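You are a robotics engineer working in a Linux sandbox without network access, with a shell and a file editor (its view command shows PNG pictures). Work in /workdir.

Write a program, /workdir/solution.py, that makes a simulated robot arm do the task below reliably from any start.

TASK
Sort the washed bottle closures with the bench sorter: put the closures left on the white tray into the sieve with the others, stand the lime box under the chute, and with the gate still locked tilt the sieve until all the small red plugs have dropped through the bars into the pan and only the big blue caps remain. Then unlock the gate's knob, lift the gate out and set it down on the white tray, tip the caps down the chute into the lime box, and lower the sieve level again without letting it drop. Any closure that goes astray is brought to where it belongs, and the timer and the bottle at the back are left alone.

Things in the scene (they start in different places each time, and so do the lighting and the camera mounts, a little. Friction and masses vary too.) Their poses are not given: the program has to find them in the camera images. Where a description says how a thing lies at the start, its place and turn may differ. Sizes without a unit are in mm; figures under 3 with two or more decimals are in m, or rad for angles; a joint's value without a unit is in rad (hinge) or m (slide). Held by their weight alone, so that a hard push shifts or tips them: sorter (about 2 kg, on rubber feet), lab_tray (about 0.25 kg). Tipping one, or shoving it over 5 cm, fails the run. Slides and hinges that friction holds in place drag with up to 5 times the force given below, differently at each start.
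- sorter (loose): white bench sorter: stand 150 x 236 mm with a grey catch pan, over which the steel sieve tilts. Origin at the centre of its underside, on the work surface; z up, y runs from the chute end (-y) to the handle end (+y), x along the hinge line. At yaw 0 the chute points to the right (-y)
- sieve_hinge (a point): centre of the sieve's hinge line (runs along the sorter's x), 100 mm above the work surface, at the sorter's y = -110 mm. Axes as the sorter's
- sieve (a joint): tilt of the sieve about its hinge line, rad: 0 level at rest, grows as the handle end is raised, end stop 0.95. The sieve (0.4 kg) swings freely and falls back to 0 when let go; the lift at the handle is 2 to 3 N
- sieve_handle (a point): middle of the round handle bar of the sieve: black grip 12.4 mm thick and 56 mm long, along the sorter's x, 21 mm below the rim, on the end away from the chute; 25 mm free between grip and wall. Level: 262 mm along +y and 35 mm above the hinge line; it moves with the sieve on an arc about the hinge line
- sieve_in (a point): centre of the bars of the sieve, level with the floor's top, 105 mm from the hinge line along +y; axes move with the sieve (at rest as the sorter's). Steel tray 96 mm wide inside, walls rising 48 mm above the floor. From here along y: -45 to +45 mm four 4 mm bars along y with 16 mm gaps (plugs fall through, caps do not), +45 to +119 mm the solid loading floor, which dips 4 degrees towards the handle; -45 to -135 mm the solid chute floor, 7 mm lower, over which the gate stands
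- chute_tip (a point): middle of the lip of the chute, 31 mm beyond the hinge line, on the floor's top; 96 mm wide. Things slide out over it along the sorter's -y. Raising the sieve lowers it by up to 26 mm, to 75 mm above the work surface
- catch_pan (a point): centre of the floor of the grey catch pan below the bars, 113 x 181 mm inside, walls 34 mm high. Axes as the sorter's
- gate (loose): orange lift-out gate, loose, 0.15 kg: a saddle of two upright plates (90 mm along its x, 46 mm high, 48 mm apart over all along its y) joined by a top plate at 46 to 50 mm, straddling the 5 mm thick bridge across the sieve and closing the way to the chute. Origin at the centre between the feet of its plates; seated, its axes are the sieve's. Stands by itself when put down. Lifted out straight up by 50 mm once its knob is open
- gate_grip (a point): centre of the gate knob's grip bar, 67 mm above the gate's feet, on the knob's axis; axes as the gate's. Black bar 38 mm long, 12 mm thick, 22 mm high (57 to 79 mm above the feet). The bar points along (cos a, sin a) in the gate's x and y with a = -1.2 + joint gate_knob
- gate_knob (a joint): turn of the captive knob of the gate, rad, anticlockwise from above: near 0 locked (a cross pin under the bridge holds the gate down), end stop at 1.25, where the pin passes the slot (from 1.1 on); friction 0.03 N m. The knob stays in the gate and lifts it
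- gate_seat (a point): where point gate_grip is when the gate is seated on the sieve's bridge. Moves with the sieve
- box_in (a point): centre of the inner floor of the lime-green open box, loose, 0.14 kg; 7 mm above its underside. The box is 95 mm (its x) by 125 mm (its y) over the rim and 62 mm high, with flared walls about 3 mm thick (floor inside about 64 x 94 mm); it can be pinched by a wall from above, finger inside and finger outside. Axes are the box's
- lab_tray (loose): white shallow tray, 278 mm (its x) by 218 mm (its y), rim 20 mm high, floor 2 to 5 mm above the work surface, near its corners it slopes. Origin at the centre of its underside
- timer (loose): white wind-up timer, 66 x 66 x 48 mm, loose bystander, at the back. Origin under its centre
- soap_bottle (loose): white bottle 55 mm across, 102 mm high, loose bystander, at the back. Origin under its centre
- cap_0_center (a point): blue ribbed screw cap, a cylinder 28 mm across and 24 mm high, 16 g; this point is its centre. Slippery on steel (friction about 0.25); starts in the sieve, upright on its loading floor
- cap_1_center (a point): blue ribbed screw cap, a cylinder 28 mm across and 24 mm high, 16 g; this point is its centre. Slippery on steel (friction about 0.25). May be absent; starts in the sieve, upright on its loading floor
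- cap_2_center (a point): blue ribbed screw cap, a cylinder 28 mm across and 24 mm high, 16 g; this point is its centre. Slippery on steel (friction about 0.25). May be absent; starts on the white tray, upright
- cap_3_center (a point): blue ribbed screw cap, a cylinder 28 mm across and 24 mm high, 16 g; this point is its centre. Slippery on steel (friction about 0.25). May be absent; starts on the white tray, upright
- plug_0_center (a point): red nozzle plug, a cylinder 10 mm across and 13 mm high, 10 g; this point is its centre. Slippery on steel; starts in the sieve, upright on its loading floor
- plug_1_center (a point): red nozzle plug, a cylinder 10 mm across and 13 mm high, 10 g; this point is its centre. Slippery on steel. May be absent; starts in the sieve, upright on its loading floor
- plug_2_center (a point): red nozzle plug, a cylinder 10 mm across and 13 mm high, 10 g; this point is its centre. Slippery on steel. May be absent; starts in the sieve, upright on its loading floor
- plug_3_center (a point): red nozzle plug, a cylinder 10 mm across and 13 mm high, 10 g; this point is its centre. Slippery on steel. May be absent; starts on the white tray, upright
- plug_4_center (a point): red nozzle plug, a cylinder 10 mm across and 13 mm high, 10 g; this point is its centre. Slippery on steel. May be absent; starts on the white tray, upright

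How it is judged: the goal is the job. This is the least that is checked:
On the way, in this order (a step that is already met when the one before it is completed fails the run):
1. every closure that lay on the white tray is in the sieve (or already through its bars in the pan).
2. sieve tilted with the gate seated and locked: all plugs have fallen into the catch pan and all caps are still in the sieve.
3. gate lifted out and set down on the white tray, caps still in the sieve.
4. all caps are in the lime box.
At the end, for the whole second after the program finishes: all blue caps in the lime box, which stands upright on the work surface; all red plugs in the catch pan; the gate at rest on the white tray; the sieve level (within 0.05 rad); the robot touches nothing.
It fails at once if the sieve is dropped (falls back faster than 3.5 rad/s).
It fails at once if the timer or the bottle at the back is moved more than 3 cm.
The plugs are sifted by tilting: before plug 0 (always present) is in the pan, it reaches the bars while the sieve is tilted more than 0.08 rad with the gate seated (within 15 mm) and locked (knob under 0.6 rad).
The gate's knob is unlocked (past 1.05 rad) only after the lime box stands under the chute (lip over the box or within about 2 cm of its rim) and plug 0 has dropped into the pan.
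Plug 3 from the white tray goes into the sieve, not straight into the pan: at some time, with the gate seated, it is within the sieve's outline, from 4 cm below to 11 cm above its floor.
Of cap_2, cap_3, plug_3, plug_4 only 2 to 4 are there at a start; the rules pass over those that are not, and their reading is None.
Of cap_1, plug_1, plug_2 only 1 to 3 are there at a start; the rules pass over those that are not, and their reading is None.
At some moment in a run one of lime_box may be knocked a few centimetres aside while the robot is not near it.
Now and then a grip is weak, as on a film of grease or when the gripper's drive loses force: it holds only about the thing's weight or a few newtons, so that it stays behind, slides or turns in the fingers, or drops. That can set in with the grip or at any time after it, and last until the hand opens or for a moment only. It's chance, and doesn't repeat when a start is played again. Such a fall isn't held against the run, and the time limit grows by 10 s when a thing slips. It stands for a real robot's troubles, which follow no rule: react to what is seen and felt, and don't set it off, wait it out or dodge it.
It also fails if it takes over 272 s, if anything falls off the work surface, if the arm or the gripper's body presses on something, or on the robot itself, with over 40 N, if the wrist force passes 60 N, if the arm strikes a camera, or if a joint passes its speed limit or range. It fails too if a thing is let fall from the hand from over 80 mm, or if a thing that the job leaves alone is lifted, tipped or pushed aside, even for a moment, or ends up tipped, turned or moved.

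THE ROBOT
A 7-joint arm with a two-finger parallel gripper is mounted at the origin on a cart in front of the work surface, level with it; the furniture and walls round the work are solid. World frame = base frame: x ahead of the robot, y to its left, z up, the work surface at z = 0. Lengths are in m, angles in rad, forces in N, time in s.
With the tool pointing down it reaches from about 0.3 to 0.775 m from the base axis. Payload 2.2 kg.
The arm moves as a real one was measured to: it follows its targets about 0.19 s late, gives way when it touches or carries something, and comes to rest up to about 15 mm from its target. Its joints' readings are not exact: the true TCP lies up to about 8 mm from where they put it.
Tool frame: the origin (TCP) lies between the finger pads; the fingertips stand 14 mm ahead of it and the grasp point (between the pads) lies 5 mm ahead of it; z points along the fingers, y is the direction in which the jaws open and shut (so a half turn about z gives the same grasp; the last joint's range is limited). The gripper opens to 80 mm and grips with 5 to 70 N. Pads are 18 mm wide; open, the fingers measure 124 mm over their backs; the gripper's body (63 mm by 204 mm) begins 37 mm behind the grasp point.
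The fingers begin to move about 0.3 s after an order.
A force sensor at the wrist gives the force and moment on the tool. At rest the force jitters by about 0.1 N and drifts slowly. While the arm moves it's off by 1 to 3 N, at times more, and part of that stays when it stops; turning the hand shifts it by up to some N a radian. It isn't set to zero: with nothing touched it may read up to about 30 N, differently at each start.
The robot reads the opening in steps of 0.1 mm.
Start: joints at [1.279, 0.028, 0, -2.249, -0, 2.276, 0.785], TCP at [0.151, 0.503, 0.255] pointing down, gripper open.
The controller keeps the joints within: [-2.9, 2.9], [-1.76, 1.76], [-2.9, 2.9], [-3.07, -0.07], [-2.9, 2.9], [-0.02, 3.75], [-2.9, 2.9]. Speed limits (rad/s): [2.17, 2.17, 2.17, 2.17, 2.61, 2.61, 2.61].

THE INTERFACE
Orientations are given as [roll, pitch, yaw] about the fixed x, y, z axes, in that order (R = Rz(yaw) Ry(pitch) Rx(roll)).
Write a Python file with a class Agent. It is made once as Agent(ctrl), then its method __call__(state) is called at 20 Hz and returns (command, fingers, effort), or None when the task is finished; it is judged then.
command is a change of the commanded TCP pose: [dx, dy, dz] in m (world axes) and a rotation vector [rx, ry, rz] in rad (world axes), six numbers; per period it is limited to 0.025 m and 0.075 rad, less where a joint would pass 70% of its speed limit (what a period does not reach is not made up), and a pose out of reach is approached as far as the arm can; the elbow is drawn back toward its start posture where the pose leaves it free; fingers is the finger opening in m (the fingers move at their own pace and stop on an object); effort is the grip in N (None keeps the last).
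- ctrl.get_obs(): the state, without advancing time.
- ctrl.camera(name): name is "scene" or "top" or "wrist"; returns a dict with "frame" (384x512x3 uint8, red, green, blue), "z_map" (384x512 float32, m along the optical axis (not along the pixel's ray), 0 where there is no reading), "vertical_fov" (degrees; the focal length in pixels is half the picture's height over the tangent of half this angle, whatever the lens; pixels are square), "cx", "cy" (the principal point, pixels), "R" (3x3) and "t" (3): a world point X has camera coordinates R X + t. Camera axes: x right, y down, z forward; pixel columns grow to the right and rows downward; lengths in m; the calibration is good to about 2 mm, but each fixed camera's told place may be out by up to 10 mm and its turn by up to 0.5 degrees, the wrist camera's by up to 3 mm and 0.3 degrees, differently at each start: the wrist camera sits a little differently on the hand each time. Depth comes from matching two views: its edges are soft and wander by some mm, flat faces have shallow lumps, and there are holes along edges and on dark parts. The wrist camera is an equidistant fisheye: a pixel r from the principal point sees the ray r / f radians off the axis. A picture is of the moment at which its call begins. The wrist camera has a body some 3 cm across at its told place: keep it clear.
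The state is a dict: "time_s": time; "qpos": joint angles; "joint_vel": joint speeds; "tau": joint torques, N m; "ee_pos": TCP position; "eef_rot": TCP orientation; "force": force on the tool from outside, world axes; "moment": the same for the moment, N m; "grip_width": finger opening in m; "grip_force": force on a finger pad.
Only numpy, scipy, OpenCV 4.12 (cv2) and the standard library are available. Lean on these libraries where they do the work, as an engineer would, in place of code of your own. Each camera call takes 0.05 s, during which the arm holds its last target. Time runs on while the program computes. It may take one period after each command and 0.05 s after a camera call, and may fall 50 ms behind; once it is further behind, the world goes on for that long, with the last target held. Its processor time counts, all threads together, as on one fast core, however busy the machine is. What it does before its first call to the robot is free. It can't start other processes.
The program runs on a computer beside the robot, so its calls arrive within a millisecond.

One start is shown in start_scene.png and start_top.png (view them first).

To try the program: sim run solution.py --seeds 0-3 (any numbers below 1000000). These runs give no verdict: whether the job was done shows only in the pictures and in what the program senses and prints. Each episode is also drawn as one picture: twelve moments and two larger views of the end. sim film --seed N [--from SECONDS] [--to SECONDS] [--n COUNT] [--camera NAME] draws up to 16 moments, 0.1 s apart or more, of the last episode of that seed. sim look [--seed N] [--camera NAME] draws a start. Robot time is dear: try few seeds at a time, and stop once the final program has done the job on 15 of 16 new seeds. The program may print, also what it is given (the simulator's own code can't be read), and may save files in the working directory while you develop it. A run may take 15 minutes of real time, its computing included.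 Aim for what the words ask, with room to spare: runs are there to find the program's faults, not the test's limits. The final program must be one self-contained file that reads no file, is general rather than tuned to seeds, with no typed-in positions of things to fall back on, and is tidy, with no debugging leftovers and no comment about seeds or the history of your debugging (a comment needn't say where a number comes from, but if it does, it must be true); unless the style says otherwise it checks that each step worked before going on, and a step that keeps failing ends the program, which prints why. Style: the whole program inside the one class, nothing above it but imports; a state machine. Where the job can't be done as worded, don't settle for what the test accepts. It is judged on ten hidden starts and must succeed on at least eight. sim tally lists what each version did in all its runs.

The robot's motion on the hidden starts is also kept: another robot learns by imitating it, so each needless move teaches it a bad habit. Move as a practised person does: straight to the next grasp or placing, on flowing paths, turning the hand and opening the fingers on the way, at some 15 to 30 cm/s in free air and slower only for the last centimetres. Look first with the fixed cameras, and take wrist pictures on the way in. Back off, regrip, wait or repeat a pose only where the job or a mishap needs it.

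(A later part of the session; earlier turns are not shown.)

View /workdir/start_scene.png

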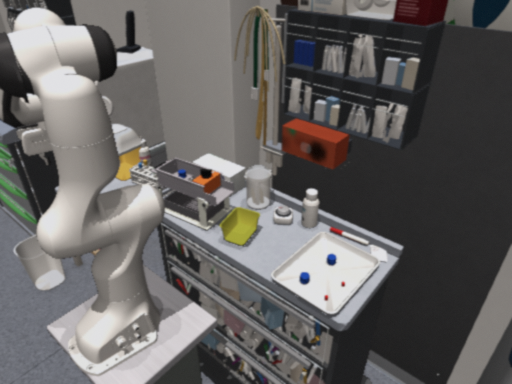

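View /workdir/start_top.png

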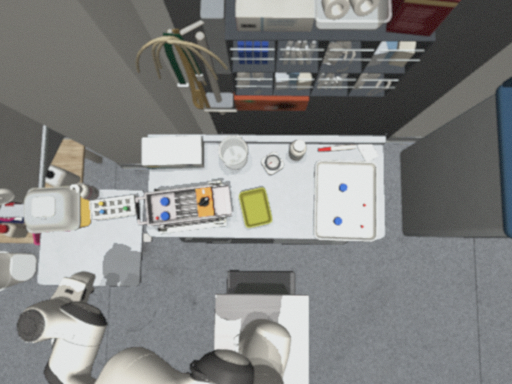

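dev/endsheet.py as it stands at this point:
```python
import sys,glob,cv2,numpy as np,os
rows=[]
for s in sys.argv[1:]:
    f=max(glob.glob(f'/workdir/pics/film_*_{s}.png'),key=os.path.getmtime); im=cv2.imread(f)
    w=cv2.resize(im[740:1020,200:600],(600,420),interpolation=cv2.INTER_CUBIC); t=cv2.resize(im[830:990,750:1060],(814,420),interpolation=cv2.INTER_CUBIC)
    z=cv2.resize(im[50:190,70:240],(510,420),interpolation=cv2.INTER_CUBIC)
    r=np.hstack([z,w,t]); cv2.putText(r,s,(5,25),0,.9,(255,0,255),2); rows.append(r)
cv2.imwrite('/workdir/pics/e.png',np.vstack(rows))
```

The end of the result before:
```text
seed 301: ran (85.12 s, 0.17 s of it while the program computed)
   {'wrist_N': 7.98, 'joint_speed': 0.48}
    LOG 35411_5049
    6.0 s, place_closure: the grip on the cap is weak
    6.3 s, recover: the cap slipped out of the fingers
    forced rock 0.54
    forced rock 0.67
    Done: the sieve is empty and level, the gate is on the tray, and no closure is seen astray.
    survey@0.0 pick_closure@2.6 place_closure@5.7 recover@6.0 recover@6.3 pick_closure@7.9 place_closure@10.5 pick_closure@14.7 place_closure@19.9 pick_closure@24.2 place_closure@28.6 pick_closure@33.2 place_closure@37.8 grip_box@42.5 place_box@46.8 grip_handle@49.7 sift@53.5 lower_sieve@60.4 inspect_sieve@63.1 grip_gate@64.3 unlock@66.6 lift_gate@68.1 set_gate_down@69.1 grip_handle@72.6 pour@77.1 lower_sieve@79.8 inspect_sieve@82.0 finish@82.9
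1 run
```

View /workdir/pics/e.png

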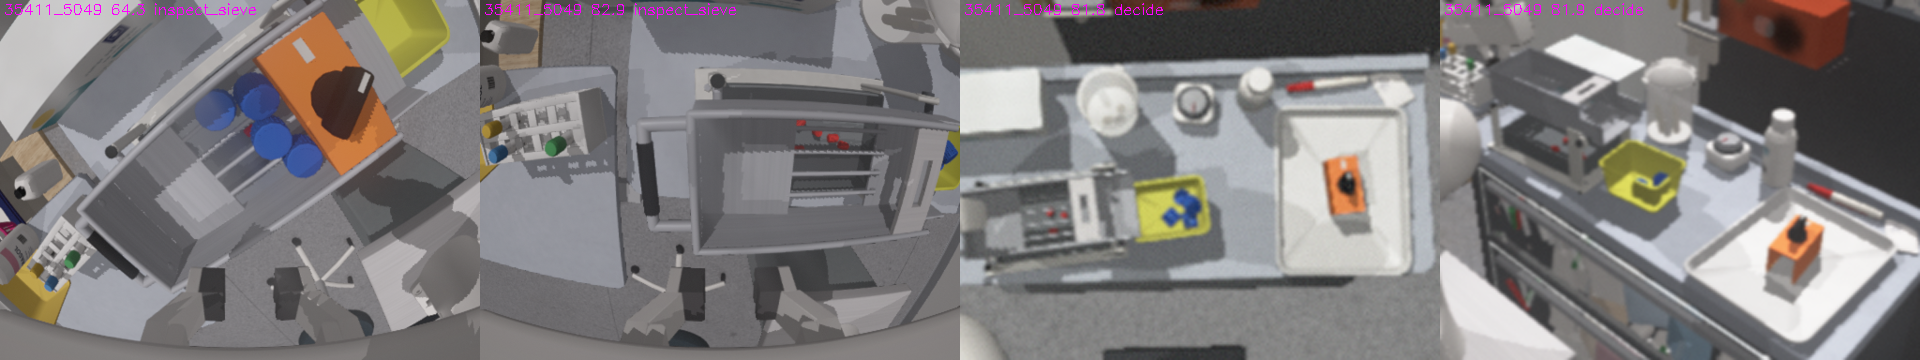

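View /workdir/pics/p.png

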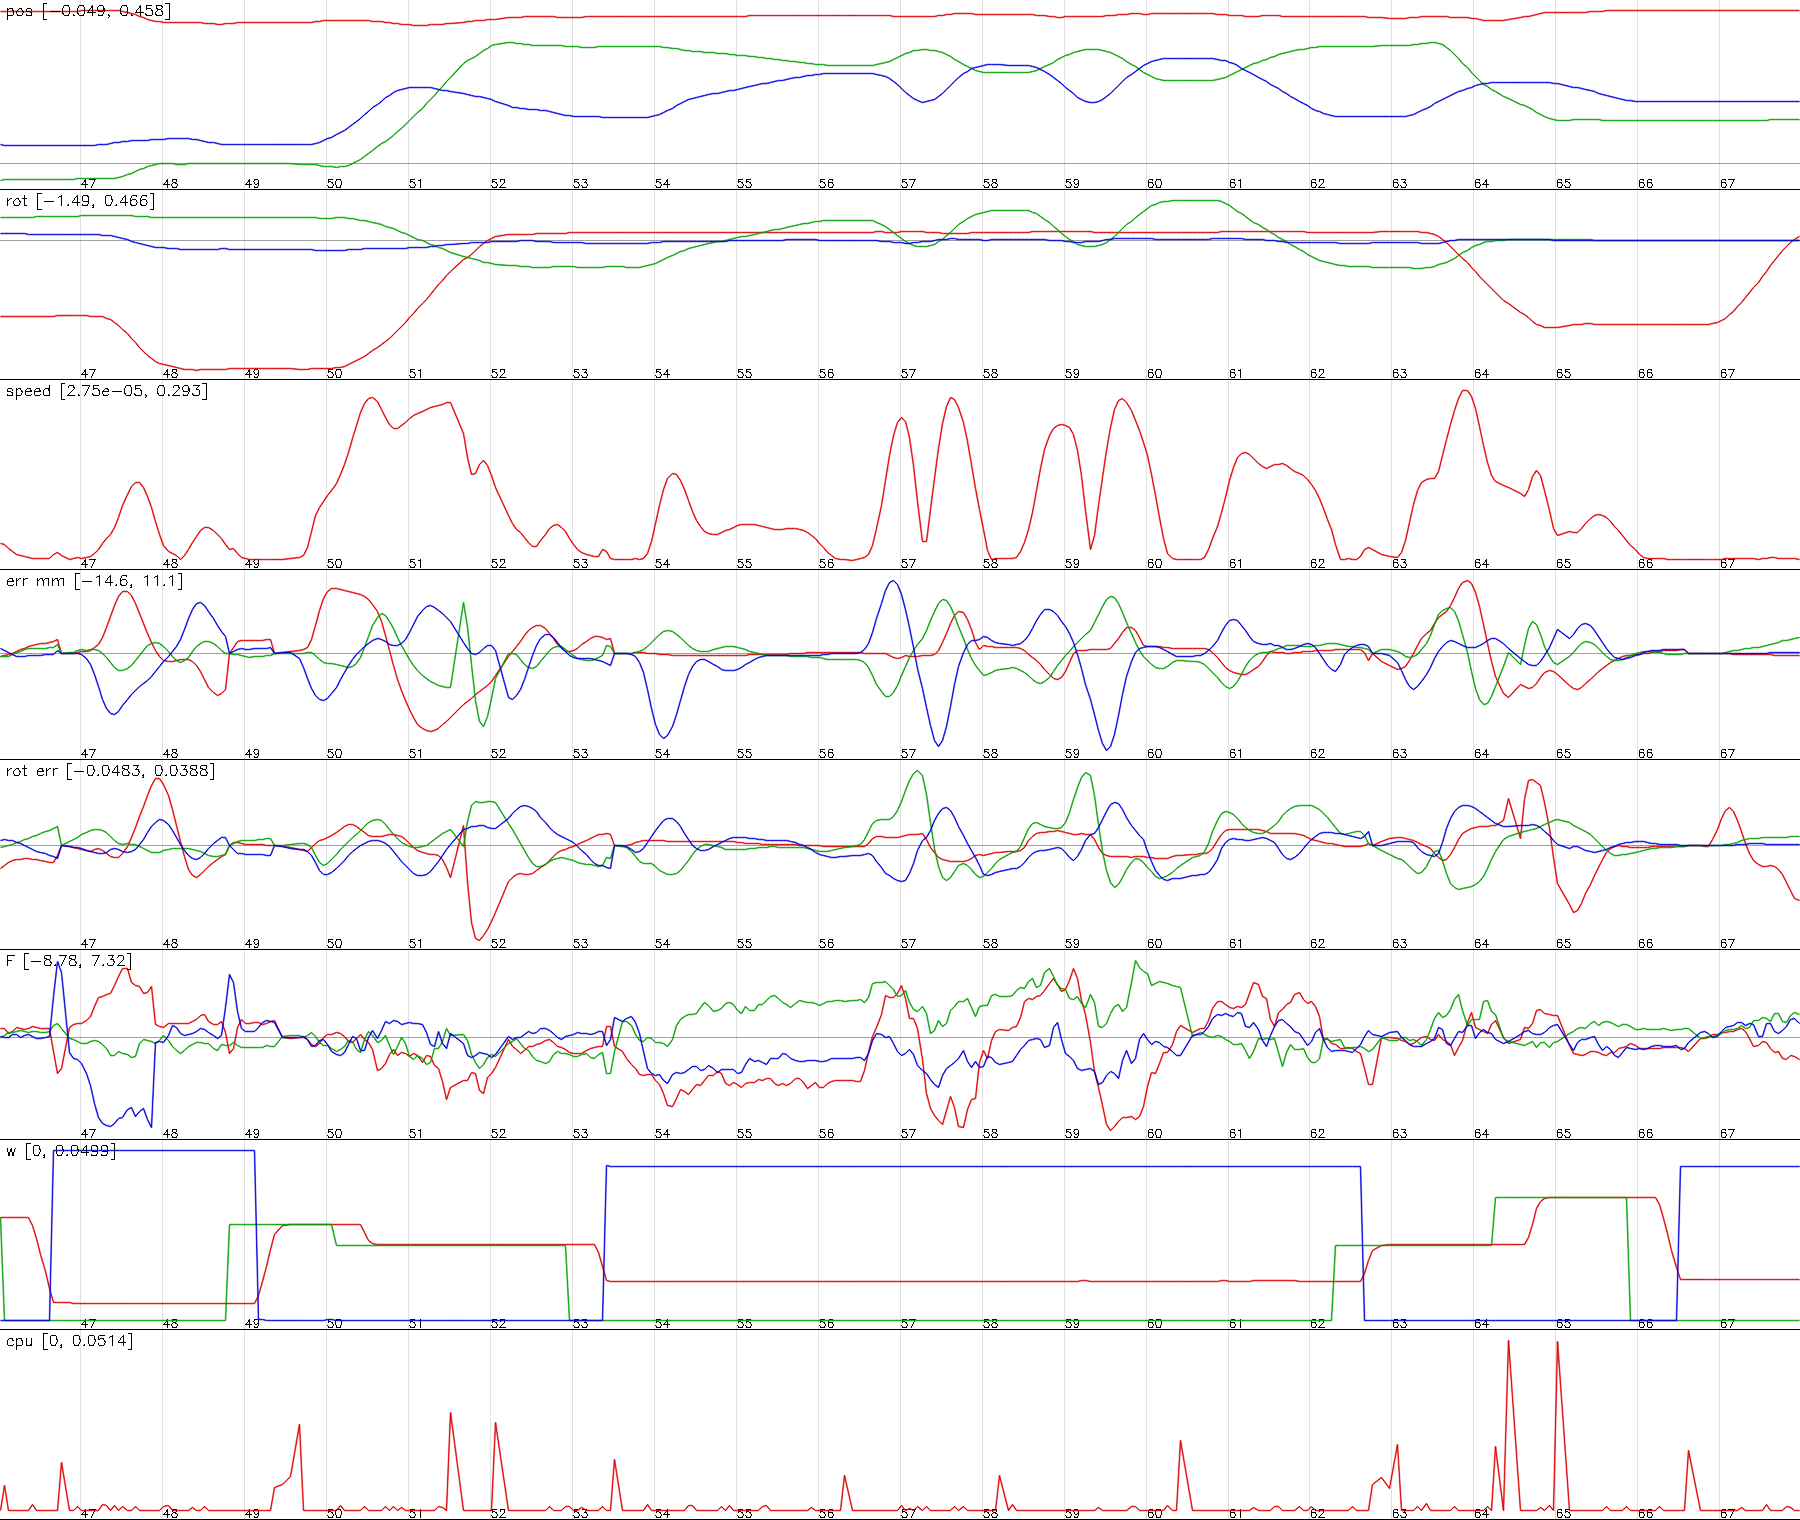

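```bash
cd /workdir; cat > dev/fin.sh <<'E'
cd /workdir; md5sum solution.py; sim run solution.py --seeds $1-$2 | grep -v "drawn\|printed" | sed 's/peaks (forces.*limit)://' | tee -a dev/final.txt; python3 dev/endsheet.py $(seq $1 $2)
E
: > dev/final.txt; bash dev/fin.sh 400 403
```

View /workdir/pics/e.png

```text
f35b58cfffc96850b863f1b34904eec2  solution.py
seed 400: ran (79.34 s, 0.14 s of it while the program computed)
   {'wrist_N': 6.15, 'joint_speed': 0.55}
    Done: the sieve is empty and level, the gate is on the tray, and no closure is seen astray.
seed 401: ran (76.58 s, 0.12 s of it while the program computed)
   {'wrist_N': 6.25, 'joint_speed': 0.56}
    22.8 s, place_closure: the grip on the plug is weak
    23.0 s, recover: the plug slipped out of the fingers
    Done: the sieve is empty and level, the gate is on the tray, and no closure is seen astray.
seed 402: ran (69.25 s, 0.1 s of it while the program computed)
   {'wrist_N': 6.02, 'joint_speed': 0.49}
    14.5 s, place_closure: the grip on the cap is weak
    14.8 s, recover: the cap slipped out of the fingers
    Done: the sieve is empty and level, the gate is on the tray, and no closure is seen astray.
seed 403: ran (82.12 s, 0.12 s of it while the program computed)
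   {'wrist_N': 7.18, 'joint_speed': 0.49}
    44.1 s: the box is not under the chute and is fetched again
    Done: the sieve is empty and level, the gate is on the tray, and no closure is seen astray.
4 run
```

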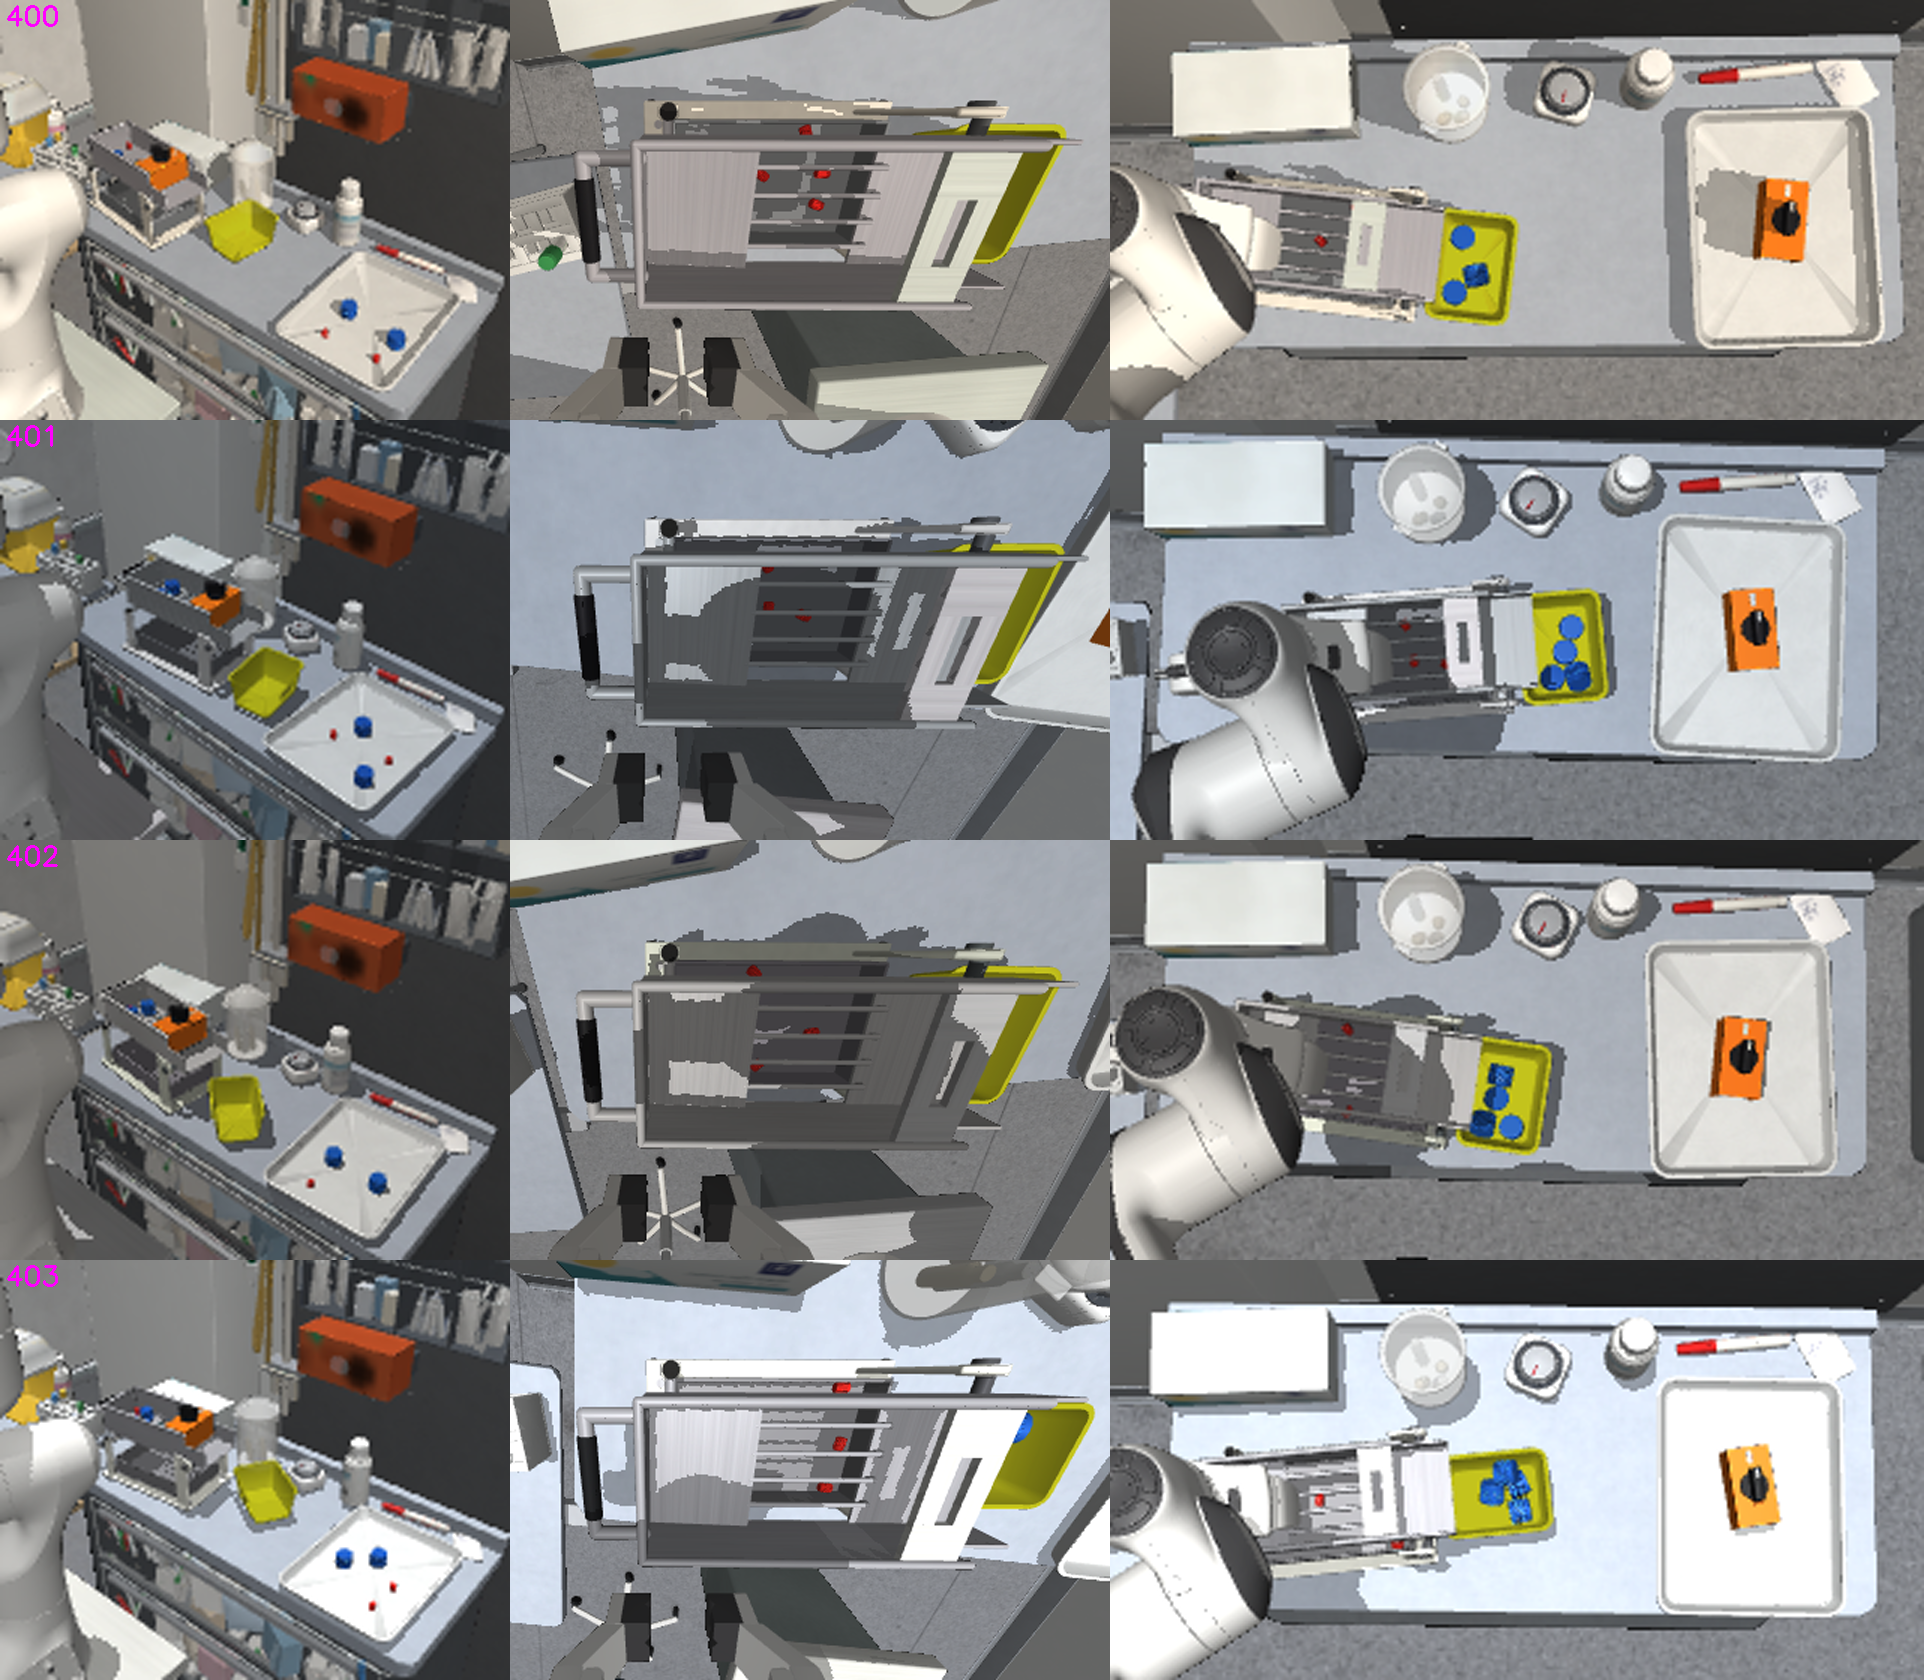

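```bash
cd /workdir; bash dev/fin.sh 404 407; sim film --seed 403 --from 39.5 --to 47 --n 16 --camera wrist
```

View /workdir/pics/e.png

```text
f35b58cfffc96850b863f1b34904eec2  solution.py
seed 404: ran (73.42 s, 0.07 s of it while the program computed)
   {'wrist_N': 7.37, 'joint_speed': 0.62}
    46.5 s: the box is not under the chute and is fetched again
    Done: the sieve is empty and level, the gate is on the tray, and no closure is seen astray.
seed 405: ran (73.18 s, 0.12 s of it while the program computed)
   {'wrist_N': 6.41, 'joint_speed': 0.49}
    45.5 s: the box is not under the chute and is fetched again
    Done: the sieve is empty and level, the gate is on the tray, and no closure is seen astray.
seed 406: ran (72.02 s, 0.07 s of it while the program computed)
   {'wrist_N': 8.17, 'joint_speed': 0.55}
    25.3 s, place_closure: the grip on the plug is weak
    25.5 s, recover: the plug slipped out of the fingers
    Done: the sieve is empty and level, the gate is on the tray, and no closure is seen astray.
seed 407: ran (76.82 s, 0.12 s of it while the program computed)
   {'wrist_N': 7.9, 'joint_speed': 0.51}
    Done: the sieve is empty and level, the gate is on the tray, and no closure is seen astray.
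4 run
picture: /workdir/pics/part_5_403.png
```

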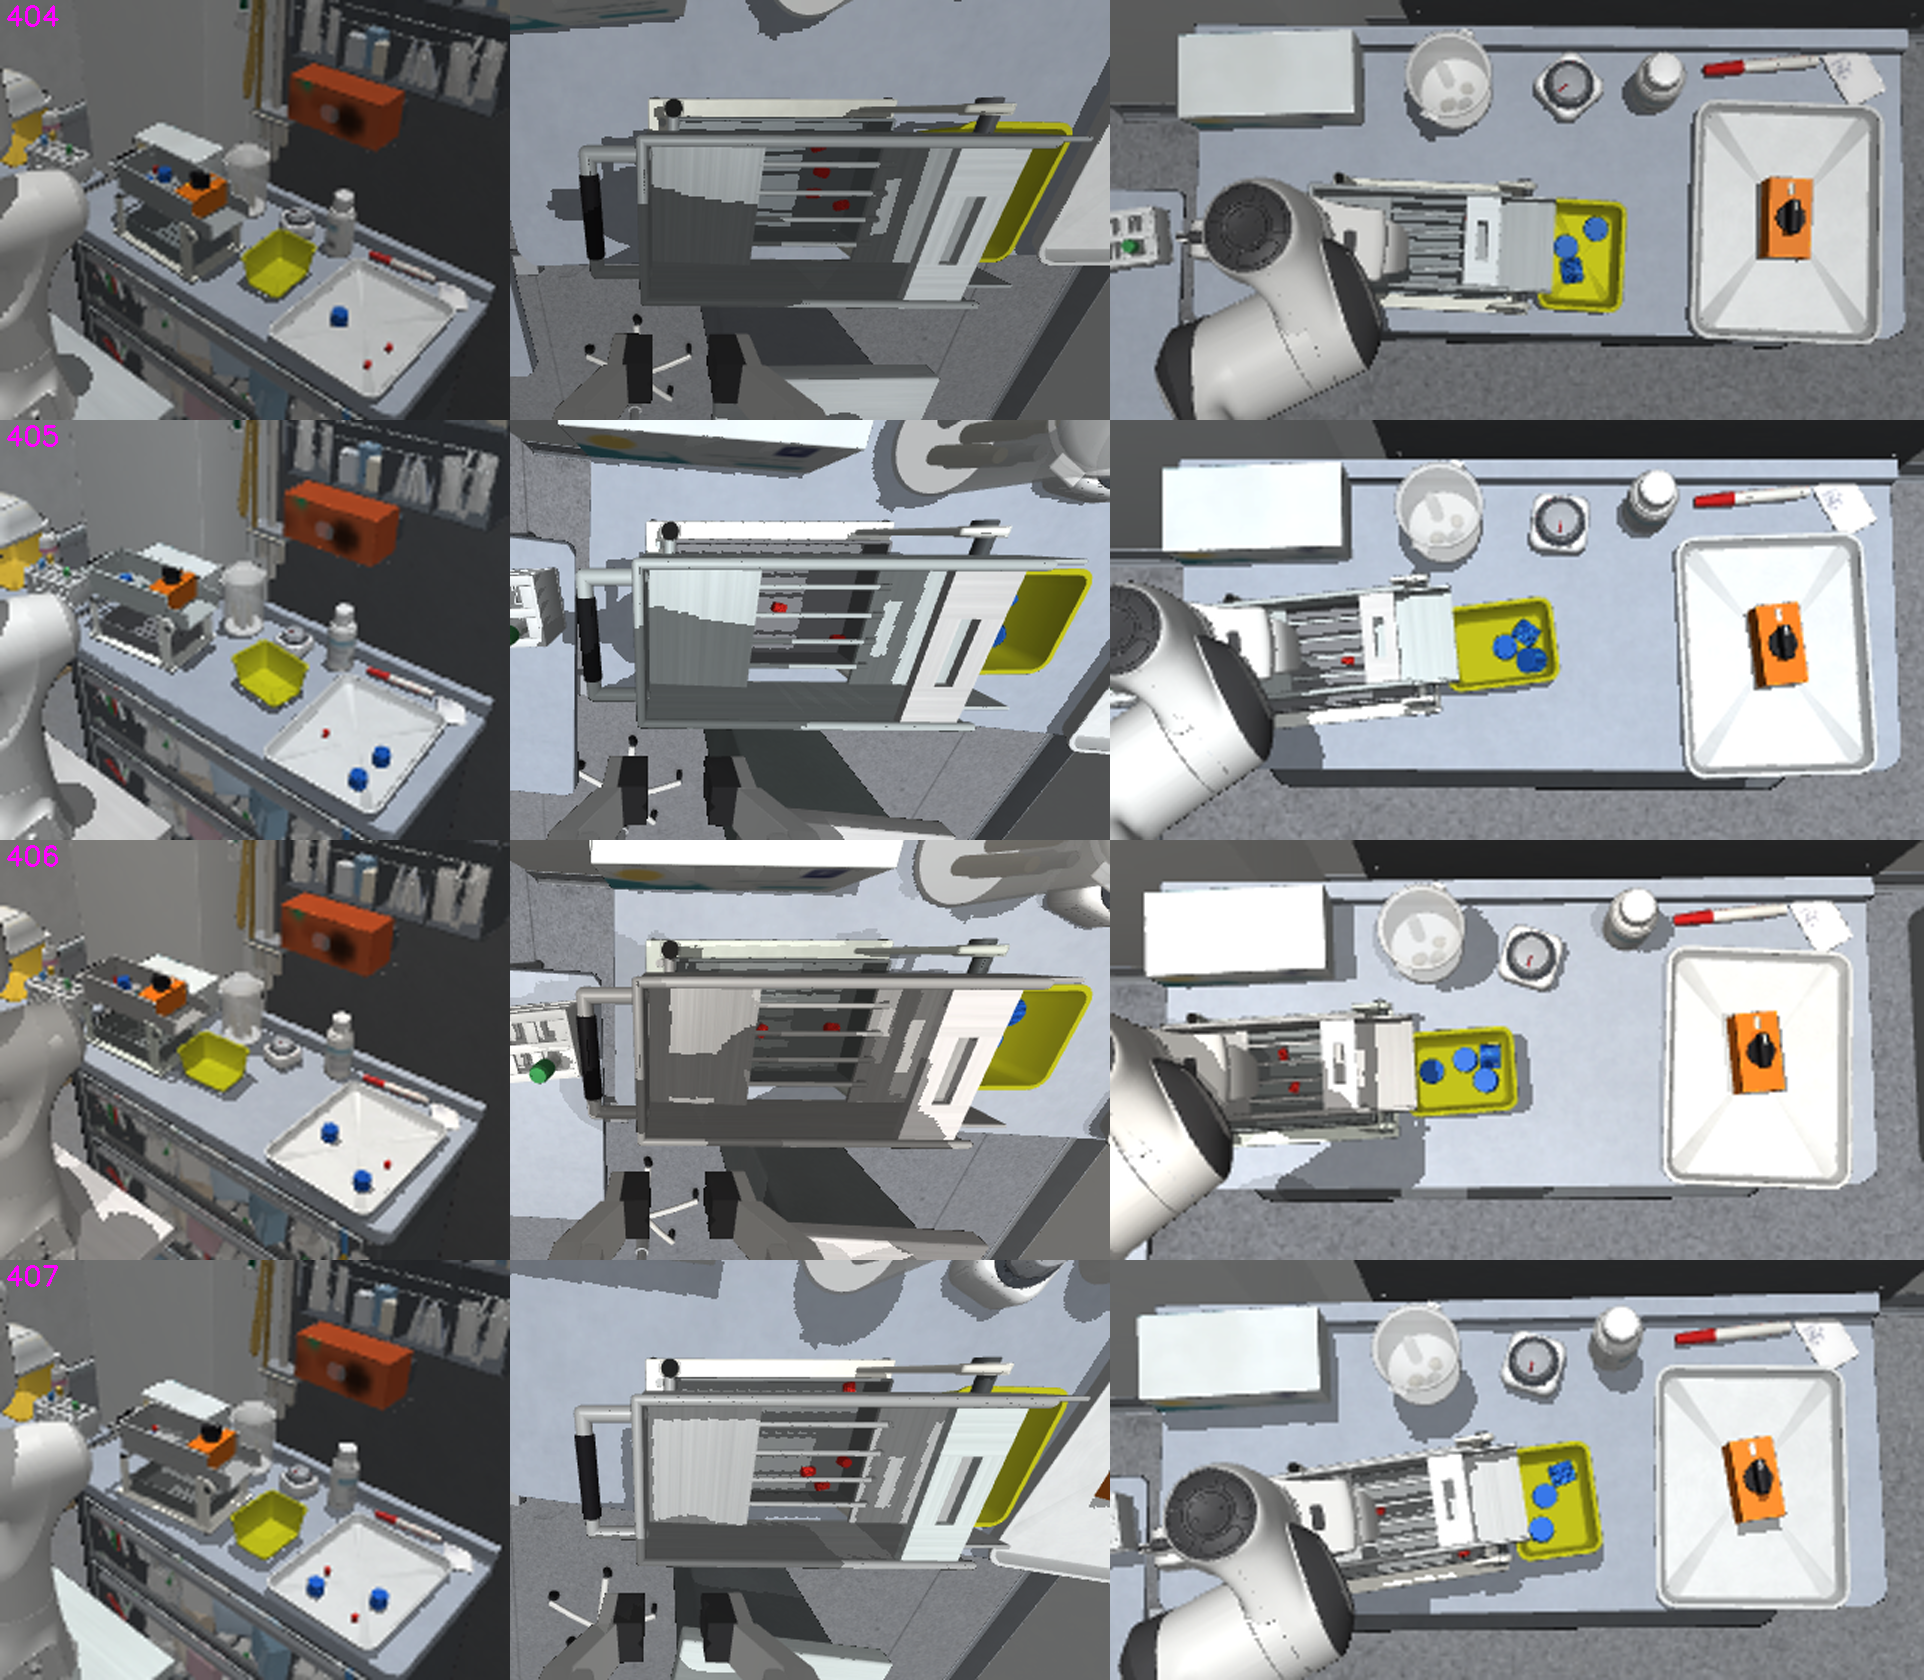

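```bash
cd /workdir; a=$(sim film --seed 404 --from 35 --to 46 --n 8 --camera top | awk '{print $2}'); b=$(sim film --seed 405 --from 34 --to 45 --n 8 --camera top | awk '{print $2}'); python3 -c "
import cv2,numpy as np
R=[]
for f in('$a','$b'):
    im=cv2.imread(f); h=im.shape[0]//2; w=im.shape[1]//4
    T=[cv2.resize(im[r*h+int(.36*h):r*h+int(.72*h),c*w+int(.33*w):c*w+int(.69*w)],(480,360),interpolation=cv2.INTER_CUBIC) for r in(0,1) for c in range(4)]
    R+=[np.hstack(T[:4]),np.hstack(T[4:])]
cv2.imwrite('pics/w.png',np.vstack(R))"
```

View /workdir/pics/w.png

View /workdir/pics/part_5_403.png

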